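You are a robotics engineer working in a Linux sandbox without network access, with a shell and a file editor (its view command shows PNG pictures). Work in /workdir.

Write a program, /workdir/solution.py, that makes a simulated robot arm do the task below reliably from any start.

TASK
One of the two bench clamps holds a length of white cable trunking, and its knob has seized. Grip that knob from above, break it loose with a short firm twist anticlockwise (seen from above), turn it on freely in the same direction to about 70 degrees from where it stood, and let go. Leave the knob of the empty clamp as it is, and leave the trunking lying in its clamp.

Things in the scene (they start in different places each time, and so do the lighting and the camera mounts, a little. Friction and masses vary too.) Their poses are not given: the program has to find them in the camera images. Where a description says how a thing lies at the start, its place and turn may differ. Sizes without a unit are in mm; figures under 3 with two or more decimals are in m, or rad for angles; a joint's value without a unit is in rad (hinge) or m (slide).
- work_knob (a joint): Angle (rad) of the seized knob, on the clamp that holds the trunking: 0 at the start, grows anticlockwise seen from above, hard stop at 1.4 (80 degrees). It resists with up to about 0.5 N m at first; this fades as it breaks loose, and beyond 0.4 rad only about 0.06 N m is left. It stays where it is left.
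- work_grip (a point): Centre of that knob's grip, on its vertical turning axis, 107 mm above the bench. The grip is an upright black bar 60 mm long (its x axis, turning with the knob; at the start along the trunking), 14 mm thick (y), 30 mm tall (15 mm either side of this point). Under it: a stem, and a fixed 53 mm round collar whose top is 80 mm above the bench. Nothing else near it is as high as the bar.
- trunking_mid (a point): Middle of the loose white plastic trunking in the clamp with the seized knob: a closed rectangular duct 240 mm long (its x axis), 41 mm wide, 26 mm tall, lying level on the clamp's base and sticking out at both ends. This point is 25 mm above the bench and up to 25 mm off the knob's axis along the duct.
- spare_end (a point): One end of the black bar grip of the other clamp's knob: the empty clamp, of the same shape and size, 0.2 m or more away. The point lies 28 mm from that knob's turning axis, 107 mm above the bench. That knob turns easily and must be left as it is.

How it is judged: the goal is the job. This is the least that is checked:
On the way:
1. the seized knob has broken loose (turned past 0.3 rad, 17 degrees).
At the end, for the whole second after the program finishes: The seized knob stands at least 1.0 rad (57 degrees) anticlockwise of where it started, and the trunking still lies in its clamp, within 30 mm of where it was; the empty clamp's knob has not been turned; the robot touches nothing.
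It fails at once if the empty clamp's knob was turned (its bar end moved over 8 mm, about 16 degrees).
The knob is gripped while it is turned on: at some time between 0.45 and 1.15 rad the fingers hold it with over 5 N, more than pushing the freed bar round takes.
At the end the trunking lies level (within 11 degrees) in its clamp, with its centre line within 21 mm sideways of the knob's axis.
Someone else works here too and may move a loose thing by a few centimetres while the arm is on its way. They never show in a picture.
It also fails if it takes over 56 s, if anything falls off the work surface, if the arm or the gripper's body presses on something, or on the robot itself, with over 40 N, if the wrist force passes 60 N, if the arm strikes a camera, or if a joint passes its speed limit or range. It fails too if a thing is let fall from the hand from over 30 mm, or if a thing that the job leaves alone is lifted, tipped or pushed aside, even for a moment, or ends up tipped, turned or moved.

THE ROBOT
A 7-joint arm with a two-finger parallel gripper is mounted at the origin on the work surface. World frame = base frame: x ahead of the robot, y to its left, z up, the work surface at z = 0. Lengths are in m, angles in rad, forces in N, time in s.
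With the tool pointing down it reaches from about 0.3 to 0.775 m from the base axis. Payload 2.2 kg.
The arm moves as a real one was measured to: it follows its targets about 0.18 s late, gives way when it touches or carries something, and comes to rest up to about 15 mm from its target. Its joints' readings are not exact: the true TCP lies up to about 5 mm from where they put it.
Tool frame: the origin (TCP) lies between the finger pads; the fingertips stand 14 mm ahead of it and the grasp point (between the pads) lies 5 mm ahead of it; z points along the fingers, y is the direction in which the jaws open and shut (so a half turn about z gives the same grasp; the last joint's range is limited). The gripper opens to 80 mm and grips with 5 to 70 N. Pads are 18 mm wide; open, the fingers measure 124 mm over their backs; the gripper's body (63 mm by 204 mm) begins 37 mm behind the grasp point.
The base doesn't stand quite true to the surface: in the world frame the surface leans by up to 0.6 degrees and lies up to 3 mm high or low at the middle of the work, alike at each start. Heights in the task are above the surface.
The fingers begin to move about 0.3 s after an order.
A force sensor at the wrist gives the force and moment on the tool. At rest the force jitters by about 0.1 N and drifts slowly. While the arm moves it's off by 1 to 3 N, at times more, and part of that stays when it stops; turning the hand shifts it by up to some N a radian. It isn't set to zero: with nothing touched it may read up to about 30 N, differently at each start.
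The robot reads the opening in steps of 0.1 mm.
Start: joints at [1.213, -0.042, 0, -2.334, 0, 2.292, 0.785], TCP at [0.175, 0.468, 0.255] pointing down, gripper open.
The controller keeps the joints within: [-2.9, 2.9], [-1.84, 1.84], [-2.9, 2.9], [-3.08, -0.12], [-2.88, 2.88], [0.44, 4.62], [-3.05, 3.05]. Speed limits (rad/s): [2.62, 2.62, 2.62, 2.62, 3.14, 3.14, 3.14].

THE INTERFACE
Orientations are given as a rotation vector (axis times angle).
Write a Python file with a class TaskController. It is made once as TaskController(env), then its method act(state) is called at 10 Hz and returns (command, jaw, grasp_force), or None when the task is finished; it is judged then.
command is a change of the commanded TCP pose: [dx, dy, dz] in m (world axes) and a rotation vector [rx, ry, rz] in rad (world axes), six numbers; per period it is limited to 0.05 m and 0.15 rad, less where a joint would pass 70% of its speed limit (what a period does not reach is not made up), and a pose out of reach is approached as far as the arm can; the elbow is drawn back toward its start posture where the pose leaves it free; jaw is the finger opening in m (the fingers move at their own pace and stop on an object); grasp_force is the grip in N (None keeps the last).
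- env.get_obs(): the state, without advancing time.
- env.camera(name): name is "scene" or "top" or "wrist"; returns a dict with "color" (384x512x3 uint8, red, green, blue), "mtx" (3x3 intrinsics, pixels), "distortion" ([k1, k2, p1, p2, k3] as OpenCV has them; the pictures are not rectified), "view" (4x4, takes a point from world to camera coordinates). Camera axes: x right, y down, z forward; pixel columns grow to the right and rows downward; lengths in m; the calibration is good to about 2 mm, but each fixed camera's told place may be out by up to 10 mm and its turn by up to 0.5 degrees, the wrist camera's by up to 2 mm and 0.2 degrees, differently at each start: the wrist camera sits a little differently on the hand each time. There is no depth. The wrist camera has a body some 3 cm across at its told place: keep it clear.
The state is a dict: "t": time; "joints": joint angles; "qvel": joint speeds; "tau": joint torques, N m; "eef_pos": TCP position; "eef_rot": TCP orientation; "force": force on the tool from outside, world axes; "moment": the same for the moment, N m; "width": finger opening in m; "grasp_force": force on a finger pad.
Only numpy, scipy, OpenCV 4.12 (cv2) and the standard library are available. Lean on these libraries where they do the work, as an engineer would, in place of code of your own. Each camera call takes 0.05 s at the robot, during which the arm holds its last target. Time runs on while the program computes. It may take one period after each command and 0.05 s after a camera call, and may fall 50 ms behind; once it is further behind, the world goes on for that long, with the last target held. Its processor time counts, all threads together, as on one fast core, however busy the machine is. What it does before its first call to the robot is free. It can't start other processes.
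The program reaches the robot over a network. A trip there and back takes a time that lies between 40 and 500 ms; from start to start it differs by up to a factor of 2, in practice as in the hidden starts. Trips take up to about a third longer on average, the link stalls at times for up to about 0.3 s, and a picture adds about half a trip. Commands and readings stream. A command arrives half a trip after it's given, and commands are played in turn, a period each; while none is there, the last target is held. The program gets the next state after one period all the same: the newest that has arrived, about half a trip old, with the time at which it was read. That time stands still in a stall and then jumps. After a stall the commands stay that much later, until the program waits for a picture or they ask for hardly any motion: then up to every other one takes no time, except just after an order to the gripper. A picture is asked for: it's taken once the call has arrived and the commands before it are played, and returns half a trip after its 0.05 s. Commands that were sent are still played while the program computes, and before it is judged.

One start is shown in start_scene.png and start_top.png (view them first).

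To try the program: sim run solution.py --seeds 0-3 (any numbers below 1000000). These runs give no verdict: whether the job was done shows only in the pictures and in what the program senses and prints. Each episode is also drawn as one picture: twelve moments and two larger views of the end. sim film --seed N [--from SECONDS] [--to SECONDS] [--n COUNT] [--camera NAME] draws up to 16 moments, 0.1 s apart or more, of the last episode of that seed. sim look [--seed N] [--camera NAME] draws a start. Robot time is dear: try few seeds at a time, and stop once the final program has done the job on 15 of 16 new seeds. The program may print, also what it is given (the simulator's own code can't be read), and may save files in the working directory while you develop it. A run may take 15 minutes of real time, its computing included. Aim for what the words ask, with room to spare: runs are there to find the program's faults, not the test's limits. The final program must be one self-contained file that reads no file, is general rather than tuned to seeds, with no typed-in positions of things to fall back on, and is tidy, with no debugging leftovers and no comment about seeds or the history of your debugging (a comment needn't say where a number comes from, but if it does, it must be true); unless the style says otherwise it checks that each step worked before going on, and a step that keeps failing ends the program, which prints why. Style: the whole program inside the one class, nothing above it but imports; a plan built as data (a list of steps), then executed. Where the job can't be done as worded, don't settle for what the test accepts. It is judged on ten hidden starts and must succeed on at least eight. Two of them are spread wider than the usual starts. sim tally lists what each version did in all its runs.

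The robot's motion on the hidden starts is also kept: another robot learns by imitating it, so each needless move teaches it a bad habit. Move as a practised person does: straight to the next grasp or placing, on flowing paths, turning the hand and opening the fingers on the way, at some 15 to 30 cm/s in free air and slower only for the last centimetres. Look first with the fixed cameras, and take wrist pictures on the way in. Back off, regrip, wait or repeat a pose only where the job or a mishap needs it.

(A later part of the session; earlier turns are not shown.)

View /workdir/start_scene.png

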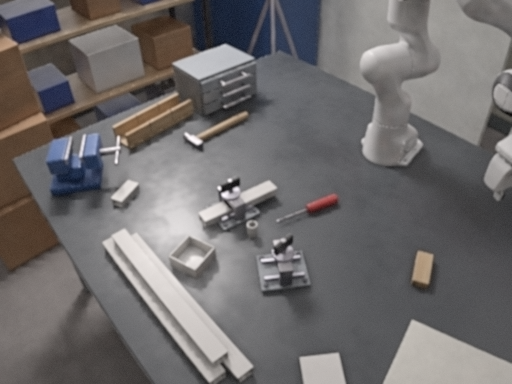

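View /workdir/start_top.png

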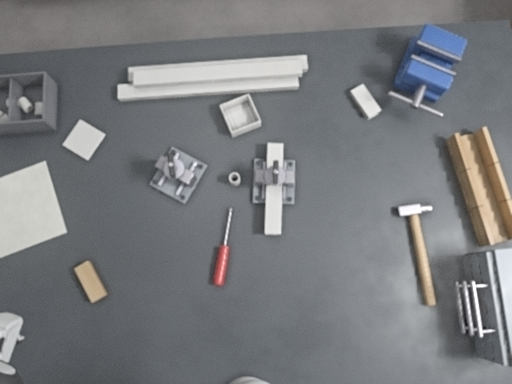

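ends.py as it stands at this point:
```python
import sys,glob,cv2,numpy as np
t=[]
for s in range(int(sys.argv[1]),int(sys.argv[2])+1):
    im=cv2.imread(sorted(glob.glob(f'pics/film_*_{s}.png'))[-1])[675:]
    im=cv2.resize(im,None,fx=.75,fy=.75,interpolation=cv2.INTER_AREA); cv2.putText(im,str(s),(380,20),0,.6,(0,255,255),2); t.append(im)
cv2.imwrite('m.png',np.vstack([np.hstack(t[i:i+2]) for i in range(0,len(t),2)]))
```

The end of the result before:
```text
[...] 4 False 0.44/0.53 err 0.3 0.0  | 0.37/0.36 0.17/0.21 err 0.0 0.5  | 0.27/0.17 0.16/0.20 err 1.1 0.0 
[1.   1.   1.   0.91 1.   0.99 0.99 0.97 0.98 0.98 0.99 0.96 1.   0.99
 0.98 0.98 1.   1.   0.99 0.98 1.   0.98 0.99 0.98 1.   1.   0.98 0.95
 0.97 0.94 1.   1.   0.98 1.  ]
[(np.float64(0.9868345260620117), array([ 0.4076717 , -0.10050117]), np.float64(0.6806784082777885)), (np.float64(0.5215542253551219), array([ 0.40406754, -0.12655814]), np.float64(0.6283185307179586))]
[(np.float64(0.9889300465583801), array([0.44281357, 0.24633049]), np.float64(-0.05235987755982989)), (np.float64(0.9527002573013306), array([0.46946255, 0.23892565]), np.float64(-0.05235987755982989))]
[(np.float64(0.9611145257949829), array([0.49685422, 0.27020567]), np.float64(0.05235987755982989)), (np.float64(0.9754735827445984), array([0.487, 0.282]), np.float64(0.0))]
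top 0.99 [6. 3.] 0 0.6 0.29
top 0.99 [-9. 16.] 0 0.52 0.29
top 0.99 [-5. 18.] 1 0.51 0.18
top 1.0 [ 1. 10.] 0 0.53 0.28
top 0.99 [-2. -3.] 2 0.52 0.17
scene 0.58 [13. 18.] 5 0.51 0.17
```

```bash
cd /workdir; sim run solution.py --seeds 2000-2003 | grep -v -e drawn -e printed:; sim run solution.py --seeds 2004-2007 | grep -v -e drawn -e printed:; python3 ends.py 2000 2007
```

View /workdir/m.png

```text
seed 2000: ran (12.99 s, 0.35 s of it while the program computed)
  peaks (forces smoothed over 0.04 s; joint_speed as a share of its limit): {'wrist_N': 12.08, 'joint_speed': 0.28}
    Done: the knob stands 69 degrees anticlockwise of where it was.
seed 2001: ran (13.67 s, 0.61 s of it while the program computed)
  peaks (forces smoothed over 0.04 s; joint_speed as a share of its limit): {'wrist_N': 11.44, 'joint_speed': 0.28}
    Done: the knob stands 70 degrees anticlockwise of where it was.
seed 2002: ran (13.68 s, 0.38 s of it while the program computed)
  peaks (forces smoothed over 0.04 s; joint_speed as a share of its limit): {'wrist_N': 12.23, 'joint_speed': 0.28}
    Done: the knob stands 70 degrees anticlockwise of where it was.
seed 2003: ran (14.05 s, 0.38 s of it while the program computed)
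  peaks (forces smoothed over 0.04 s; joint_speed as a share of its limit): {'wrist_N': 9.33, 'joint_speed': 0.3}
    Done: the knob stands 68 degrees anticlockwise of where it was.
4 run
seed 2004: ran (13.3 s, 0.49 s of it while the program computed)
  peaks (forces smoothed over 0.04 s; joint_speed as a share of its limit): {'wrist_N': 12.13, 'joint_speed': 0.28}
    Done: the knob stands 69 degrees anticlockwise of where it was.
seed 2005: ran (11.41 s, 0.3 s of it while the program computed)
  peaks (forces smoothed over 0.04 s; joint_speed as a share of its limit): {'wrist_N': 13.95, 'joint_speed': 0.28}
    Done: the knob stands 68 degrees anticlockwise of where it was.
seed 2006: ran (11.86 s, 0.62 s of it while the program computed)
  peaks (forces smoothed over 0.04 s; joint_speed as a share of its limit): {'wrist_N': 12.43, 'joint_speed': 0.29}
    Done: the knob stands 68 degrees anticlockwise of where it was.
seed 2007: ran (14.13 s, 0.58 s of it while the program computed)
  peaks (forces smoothed over 0.04 s; joint_speed as a share of its limit): {'wrist_N': 12.29, 'joint_speed': 0.3}
    Done: the knob stands 69 degrees anticlockwise of where it was.
4 run
```

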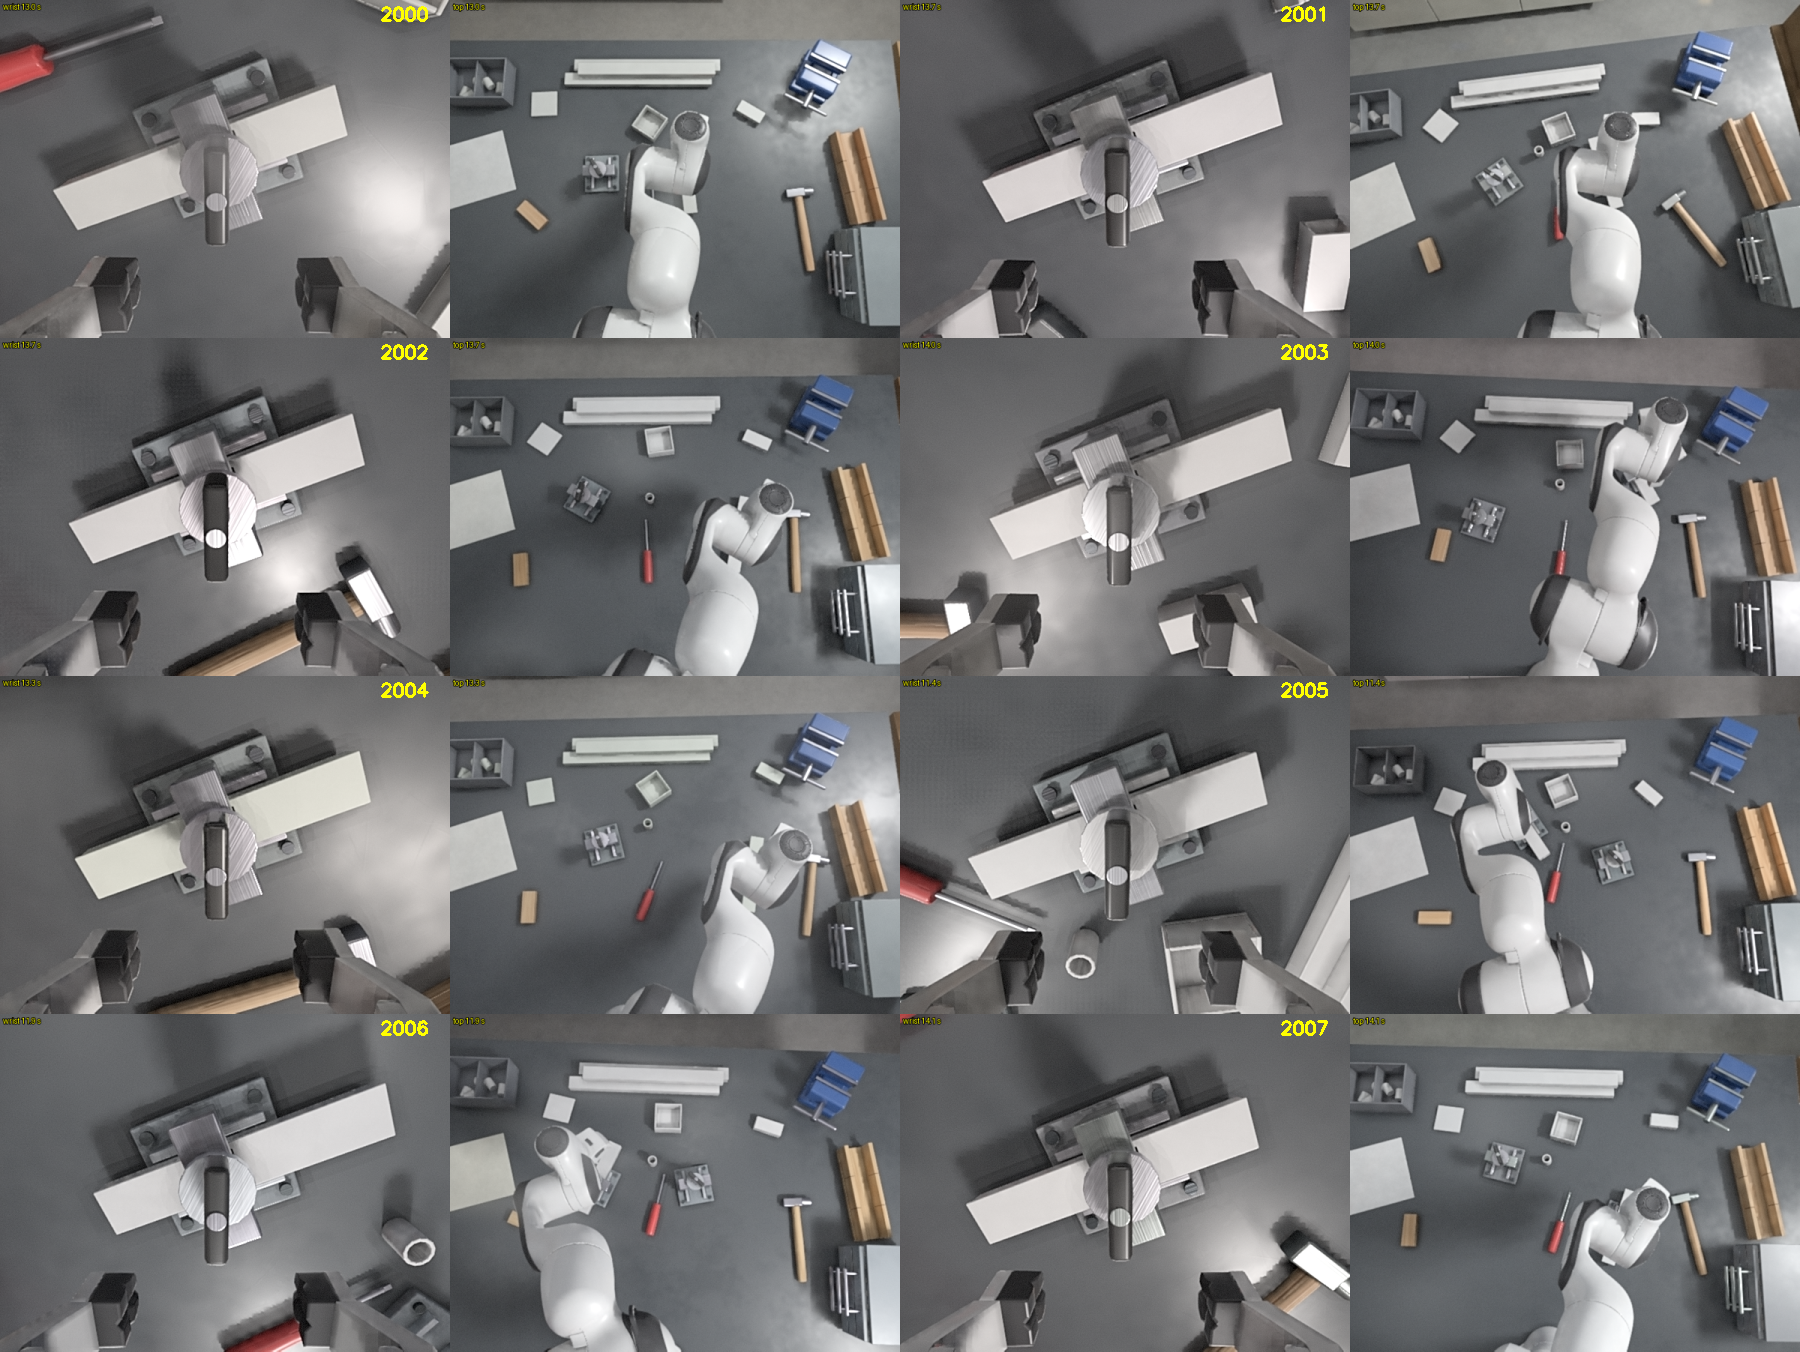

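```bash
cd /workdir; sim run solution.py --seeds 2008-2011 | grep -v -e drawn -e printed:; sim run solution.py --seeds 2012-2015 | grep -v -e drawn -e printed:; python3 ends.py 2008 2015; sim tally; sed -n '255,$p' solution.py
```

View /workdir/m.png

```text
seed 2008: ran (13.42 s, 0.5 s of it while the program computed)
  peaks (forces smoothed over 0.04 s; joint_speed as a share of its limit): {'wrist_N': 10.54, 'joint_speed': 0.3}
    Done: the knob stands 69 degrees anticlockwise of where it was.
seed 2009: ran (13.22 s, 0.38 s of it while the program computed)
  peaks (forces smoothed over 0.04 s; joint_speed as a share of its limit): {'wrist_N': 12.75, 'joint_speed': 0.29}
    Done: the knob stands 68 degrees anticlockwise of where it was.
seed 2010: ran (12.15 s, 0.44 s of it while the program computed)
  peaks (forces smoothed over 0.04 s; joint_speed as a share of its limit): {'wrist_N': 12.84, 'joint_speed': 0.28}
    Done: the knob stands 68 degrees anticlockwise of where it was.
seed 2011: ran (12.48 s, 0.67 s of it while the program computed)
  peaks (forces smoothed over 0.04 s; joint_speed as a share of its limit): {'wrist_N': 12.28, 'joint_speed': 0.27}
    Done: the knob stands 68 degrees anticlockwise of where it was.
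4 run
seed 2012: ran (12.91 s, 0.6 s of it while the program computed)
  peaks (forces smoothed over 0.04 s; joint_speed as a share of its limit): {'wrist_N': 9.76, 'joint_speed': 0.29}
    Done: the knob stands 69 degrees anticlockwise of where it was.
seed 2013: ran (13.87 s, 0.38 s of it while the program computed)
  peaks (forces smoothed over 0.04 s; joint_speed as a share of its limit): {'wrist_N': 13.27, 'joint_speed': 0.28}
    Done: the knob stands 68 degrees anticlockwise of where it was.
seed 2014: ran (12.73 s, 0.27 s of it while the program computed)
  peaks (forces smoothed over 0.04 s; joint_speed as a share of its limit): {'wrist_N': 12.04, 'joint_speed': 0.28}
    Done: the knob stands 69 degrees anticlockwise of where it was.
seed 2015: ran (12.65 s, 0.34 s of it while the program computed)
  peaks (forces smoothed over 0.04 s; joint_speed as a share of its limit): {'wrist_N': 10.9, 'joint_speed': 0.28}
    Done: the knob stands 68 degrees anticlockwise of where it was.
4 run
version 1, cap.py: 2 runs, on seeds 0-1; peak wrist force 0 N, highest fall 0 mm, largest shift of a thing to be left alone 0 mm
version 2, cap2.py: 3 runs, on seeds 0-2; peak wrist force 1 N, highest fall 0 mm, largest shift of a thing to be left alone 0 mm
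version 3, dev.py: 2 runs, on seeds 0-1; peak wrist force 12 N, highest fall 0 mm, largest shift of a thing to be left alone 0 mm
version 4, dev.py: 2 runs, on seeds 18,32; peak wrist force 14 N, highest fall 0 mm, largest shift of a thing to be left alone 0 mm
version 5, devf.py: 1 runs, on seeds 3; peak wrist force 40 N, highest fall 0 mm, largest shift of a thing to be left alone 0 mm
version 6, solution.py: 8 runs, on seeds 1000-1007; peak wrist force 14 N, highest fall 0 mm, largest shift of a thing to be left alone 0 mm
version 7, solution.py as it stands: 16 runs, on seeds 2000-2015; peak wrist force 14 N, highest fall 0 mm, largest shift of a thing to be left alone 0 mm
        start = self.target
        for u in self._progress(duration, ramp=duration / 2):
            yield self._command(start + u * (goal - start))

    def _wait(self, condition, timeout=3.0):
        """Holds the target until the condition is met; returns whether it was."""
        for _ in range(round(timeout / self.PERIOD)):
            if condition():
                return True
            yield np.zeros(4)
        return condition()

    def _command(self, pose):
        change, self.target = pose - self.target, pose
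        return change

    def _progress(self, duration, ramp):
        """The share of a move done after each period, speeding up and slowing down smoothly."""
        count = int(np.ceil(duration / self.PERIOD - 1e-6))
        time = (np.arange(count) + 0.5) * self.PERIOD
        speed = 1 - np.cos(np.pi * np.minimum(np.minimum(time, time[::-1]) / ramp, 1.0))
        return np.cumsum(speed) / speed.sum()

    # ---------------------------------------------------------------- senses

    def _pose(self):
        """The measured pose, its yaw unwrapped to lie near the commanded one."""
        x_axis = Rotation.from_rotvec(self.state["eef_rot"]).as_matrix()[:, 0]
        yaw = np.arctan2(x_axis[1], x_axis[0])
        if self.target is not None:
            yaw = np.unwrap([self.target[3], yaw])[1]
        return np.r_[self.state["eef_pos"], yaw]

    def _holding(self):
        return (abs(self.state["width"] - self.BAR_THICKNESS) < 0.004
                and self.state["grasp_force"] > self.GRIP_FORCE / 2)

    def _released(self):
        return self.state["width"] > self.BAR_THICKNESS + 0.002 and self.state["grasp_force"] < 5.0

    def _hand_angle(self):
        """The knob's angle from its start, as long as the hand holds it."""
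        return self._pose()[3] - self.start_yaw

    def _seen_loose(self):
        return self.bar_yaw - self.start_yaw > self.LOOSE_ANGLE

    def _seen_at_goal(self):
        return abs(self.bar_yaw - self.start_yaw - self.GOAL_ANGLE) < self.GOAL_TOLERANCE

    def _overloaded(self):
        force = np.linalg.norm(np.subtract(self.state["force"], self.unloaded["force"]))
        torque = abs(self.state["moment"][2] - self.unloaded["moment"][2])
        return force > self.MAX_FORCE or torque > self.MAX_TORQUE

    @staticmethod
    def _nearest_half_turn(yaw, reference):
        return yaw + np.pi * np.round((reference - yaw) / np.pi)

    # ---------------------------------------------------------------- vision

    def _find_loaded_clamp(self, picture):
        """The best match (score 0 to 1, knob xy, yaw) to a knob over trunking, from a fixed camera."""
        image = self._brightness(picture)
        ducts = [duct for yaw in np.radians(np.arange(-90, 90, 3))
                 for duct in self._find_ducts(picture, image, yaw)]
        matches = []
        for duct_score, middle, yaw in sorted(ducts, key=lambda duct: -duct[0])[:40]:
            bar_contrast, knob = self._find_bar_over_duct(picture, image, middle, yaw)
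            matches.append((duct_score * np.clip(bar_contrast / 0.35, 0, 1), knob, yaw))
        return max(matches, key=lambda match: match[0])

    def _find_ducts(self, picture, image, yaw):
        """The best matches (score 0 to 1, middle xy, yaw) to the ends of a white 240 mm duct along yaw.

        Both ends must be white, but part of the outline may be lost in glare or against other white things.
        """
        step = 0.004
        view, to_world = self._plan_view(picture, image, self.WORK_CENTRE, yaw, self.TRUNKING_TOP, 0.55, step)
        inside, sides = self._band(view, step)
        whites, edges = [], []
        for end in (-1, 1):
            for shift in (-round(end * x / step) for x in (0.08, 0.104)):
                whites.append(np.roll(inside, shift, axis=1))
                edges += [np.roll(inside - side, shift, axis=1) for side in sides]
            edges.append(whites[-1] - self._patch(view, step, end * 0.132, 0, 0.012, 0.028))
        whiteness = np.clip((np.min(whites, axis=0) - np.median(image[::8, ::8])) / 0.35, 0, 1)
        base_column, base_row = np.linalg.solve(to_world[:, :2], -to_world[:, 2])
        cells = np.arange(len(view))
        radius = step * np.hypot(cells - base_column, cells[:, None] - base_row)
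        in_reach = (radius > self.REACH[0]) & (radius < self.REACH[1])
        score = in_reach * whiteness * np.sqrt(np.clip(edges, 0, 0.75) / 0.75).mean(axis=0)
        return [(peak, to_world @ [*cell, 1], yaw) for peak, cell in self._peaks(score, 4, 0.05 / step)]

    def _find_bar_over_duct(self, picture, image, middle, yaw):
        """The best match (contrast, xy) to a dark bar with a bright cap, along and above the duct."""
        step = 0.001
        view, to_world = self._plan_view(picture, image, middle, yaw, self.BAR_TOP, 0.08, step)
        arms = np.maximum(*(self._patch(view, step, x, 0, 0.018, 0.008) for x in (-0.018, 0.018)))
        flanks = np.mean([self._patch(view, step, 0, y, 0.05, 0.004) for y in (-0.013, 0.013)], axis=0)
        score = (self._patch(view, step, 0, 0, 0.007, 0.007) + flanks) / 2 - arms
        offset = np.abs(np.arange(len(view)) - len(view) // 2) * step
        over_duct = (offset[:, None] < 0.012) & (offset < 0.04)
        _, peak, _, cell = cv2.minMaxLoc(score, over_duct.astype(np.uint8))
        return peak, to_world @ [*cell, 1]

    def _measure_knob(self, picture):
        """Updates the knob's axis and the bar's direction from a wrist picture, or says why it cannot."""
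        image = self._brightness(picture)
        matches = [(contrast, axis, *self._find_bar_yaw(picture, image, axis))
                   for contrast, axis in self._find_caps(picture, image)]
        cap_contrast, axis, bar_contrast, yaw = max(matches, key=lambda match: match[0] + match[2])
        if cap_contrast < 0.12 or bar_contrast < 0.15:
            return "the wrist camera does not see the knob"
        self.knob, self.bar_yaw = axis, self._nearest_half_turn(yaw, self.target[3])
        return None

    def _find_caps(self, picture, image):
        """The best matches (contrast, xy) to the knob's cap: a disc brighter than its rim on every side."""
        step = 0.0005
        view, to_world = self._plan_view(picture, image, self.knob, 0.0, self.CAP_TOP, 0.07, step)
        view = cv2.GaussianBlur(view, (0, 0), 0.8)
        angles = np.arange(24) * np.pi / 12

        def ring(radius):
            shifts = np.rint(radius / step * np.column_stack([np.sin(angles), np.cos(angles)]))
            return np.array([np.roll(view, shift, axis=(0, 1)) for shift in shifts.astype(int)])

        rim = np.minimum(ring(self.CAP_RADIUS - 0.0012) - ring(self.CAP_RADIUS + 0.0012), 0.6)
        weaker_of_opposites = np.minimum(rim[:12], rim[12:])
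        score = cv2.GaussianBlur(weaker_of_opposites.mean(axis=0), (0, 0), 1.0)
        peaks = self._peaks(score, 4, 2 * self.CAP_RADIUS / step)
        return [(peak, to_world @ [*cell, 1]) for peak, cell in peaks]

    def _find_bar_yaw(self, picture, image, axis):
        """The best match (contrast, yaw) to the two long edges of the dark bar through the axis."""
        step = 0.0005
        view, _ = self._plan_view(picture, image, axis, 0.0, self.BAR_TOP, 0.04, step)
        view = cv2.GaussianBlur(view, (0, 0), 0.8)
        yaws = np.radians(np.arange(0, 180, 0.5))[:, None, None]
        along = np.linspace(-0.026, 0.026, 27) / step
        score = np.zeros(len(yaws))
        for side in (-1, 1):
            across = side * np.arange(0.004, 0.0121, step)[:, None] / step
            rows = len(view) // 2 + along * np.sin(yaws) + across * np.cos(yaws)
            columns = len(view) // 2 + along * np.cos(yaws) - across * np.sin(yaws)
            strip = map_coordinates(view, [rows, columns], order=1)
            outward_rise = np.clip(strip[:, 4:] - strip[:, :-4], -0.2, 0.6)
            score += outward_rise.mean(axis=2).max(axis=1) / 2
        score = gaussian_filter1d(score, 3, mode="wrap")
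        return score.max(), yaws.ravel()[score.argmax()]

    def _trunking_under_knob(self, picture):
        """Whether a white band as wide as the trunking comes out of this clamp along the bar."""
        step = 0.002
        view, _ = self._plan_view(
            picture, self._brightness(picture), self.knob, self.bar_yaw, self.TRUNKING_TOP, 0.16, step)
        offset = np.abs(np.arange(len(view)) - len(view) // 2) * step
        beyond_clamp = (offset[:, None] < 0.015) & (offset > 0.06)
        inside, sides = self._band(view, step)
        return (inside - np.max(sides, axis=0))[beyond_clamp].max() > 0.15

    def _band(self, view, step):
        """For every cell, the least brightness in a trunking-wide band along the row, and that of its sides."""
        def lane(y):
            return self._patch(view, step, 0, y, 0.02, step)

        return np.min([lane(-0.012), lane(0), lane(0.012)], axis=0), (lane(-0.028), lane(0.028))

    @staticmethod
    def _peaks(score, count, spacing):
        """The highest (value, cell) of a score map and up to count - 1 serious rivals, spacing cells apart."""
        score, peaks = score.copy(), []
        while len(peaks) < count:
            _, peak, _, cell = cv2.minMaxLoc(score)
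            if peaks and peak <= 0.4 * peaks[0][0]:
                break
            peaks.append((peak, cell))
            cv2.circle(score, cell, round(spacing), -1.0, cv2.FILLED)
        return peaks

    @staticmethod
    def _brightness(picture):
        """Log of the weakest colour channel, so that differences are contrasts whatever the lighting."""
        return np.log(picture["color"].min(axis=2).astype(np.float32) + 10.0)

    @staticmethod
    def _plan_view(picture, image, centre, yaw, height, half_size, step):
        """Resamples the image on a level square grid about centre, each row running along yaw.

        Returns the view and the 2x3 matrix that takes (column, row, 1) to world xy.
        """
        half = round(half_size / step)
        axes = step * np.array([[np.cos(yaw), -np.sin(yaw)], [np.sin(yaw), np.cos(yaw)]])
        to_world = np.column_stack([axes, centre - axes @ [half, half]])
        to_camera = picture["view"][:3] @ np.vstack([to_world, [0, 0, height], [0, 0, 1]])
        maps = cv2.initUndistortRectifyMap(
            picture["mtx"], np.asarray(picture["distortion"], float), np.linalg.inv(to_camera),
            np.eye(3), (2 * half + 1, 2 * half + 1), cv2.CV_32FC1)
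        return cv2.remap(image, *maps, cv2.INTER_LINEAR, borderValue=float(image[::8, ::8].mean())), to_world

    @staticmethod
    def _patch(view, step, x, y, length, width):
        """For every cell of a plan view, the mean of a rectangle centred (x, y) away from it."""
        mean = cv2.blur(view, (round(length / step) | 1, round(width / step) | 1))
        return np.roll(mean, (-round(y / step), -round(x / step)), axis=(0, 1))
```

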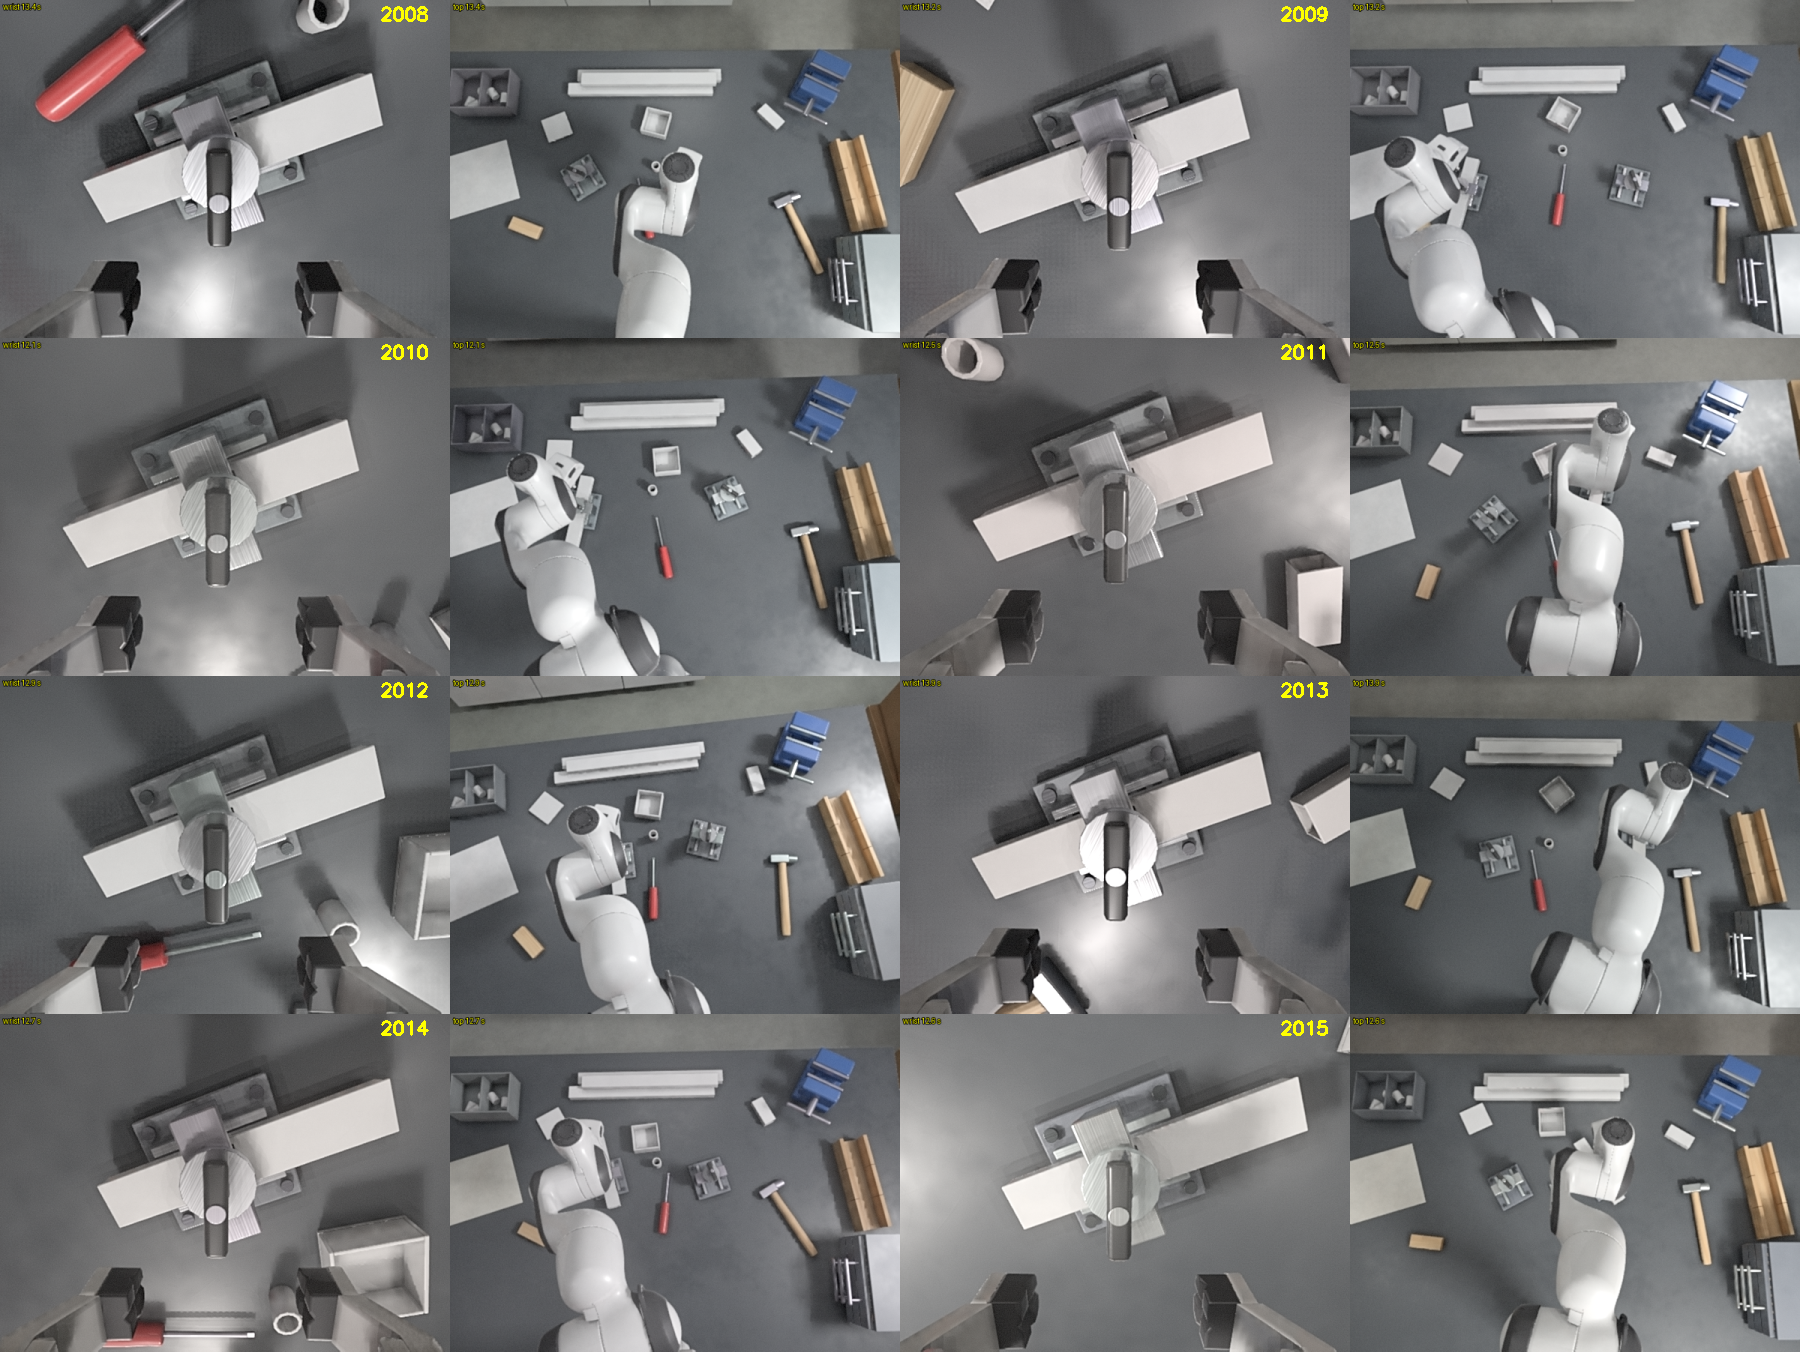

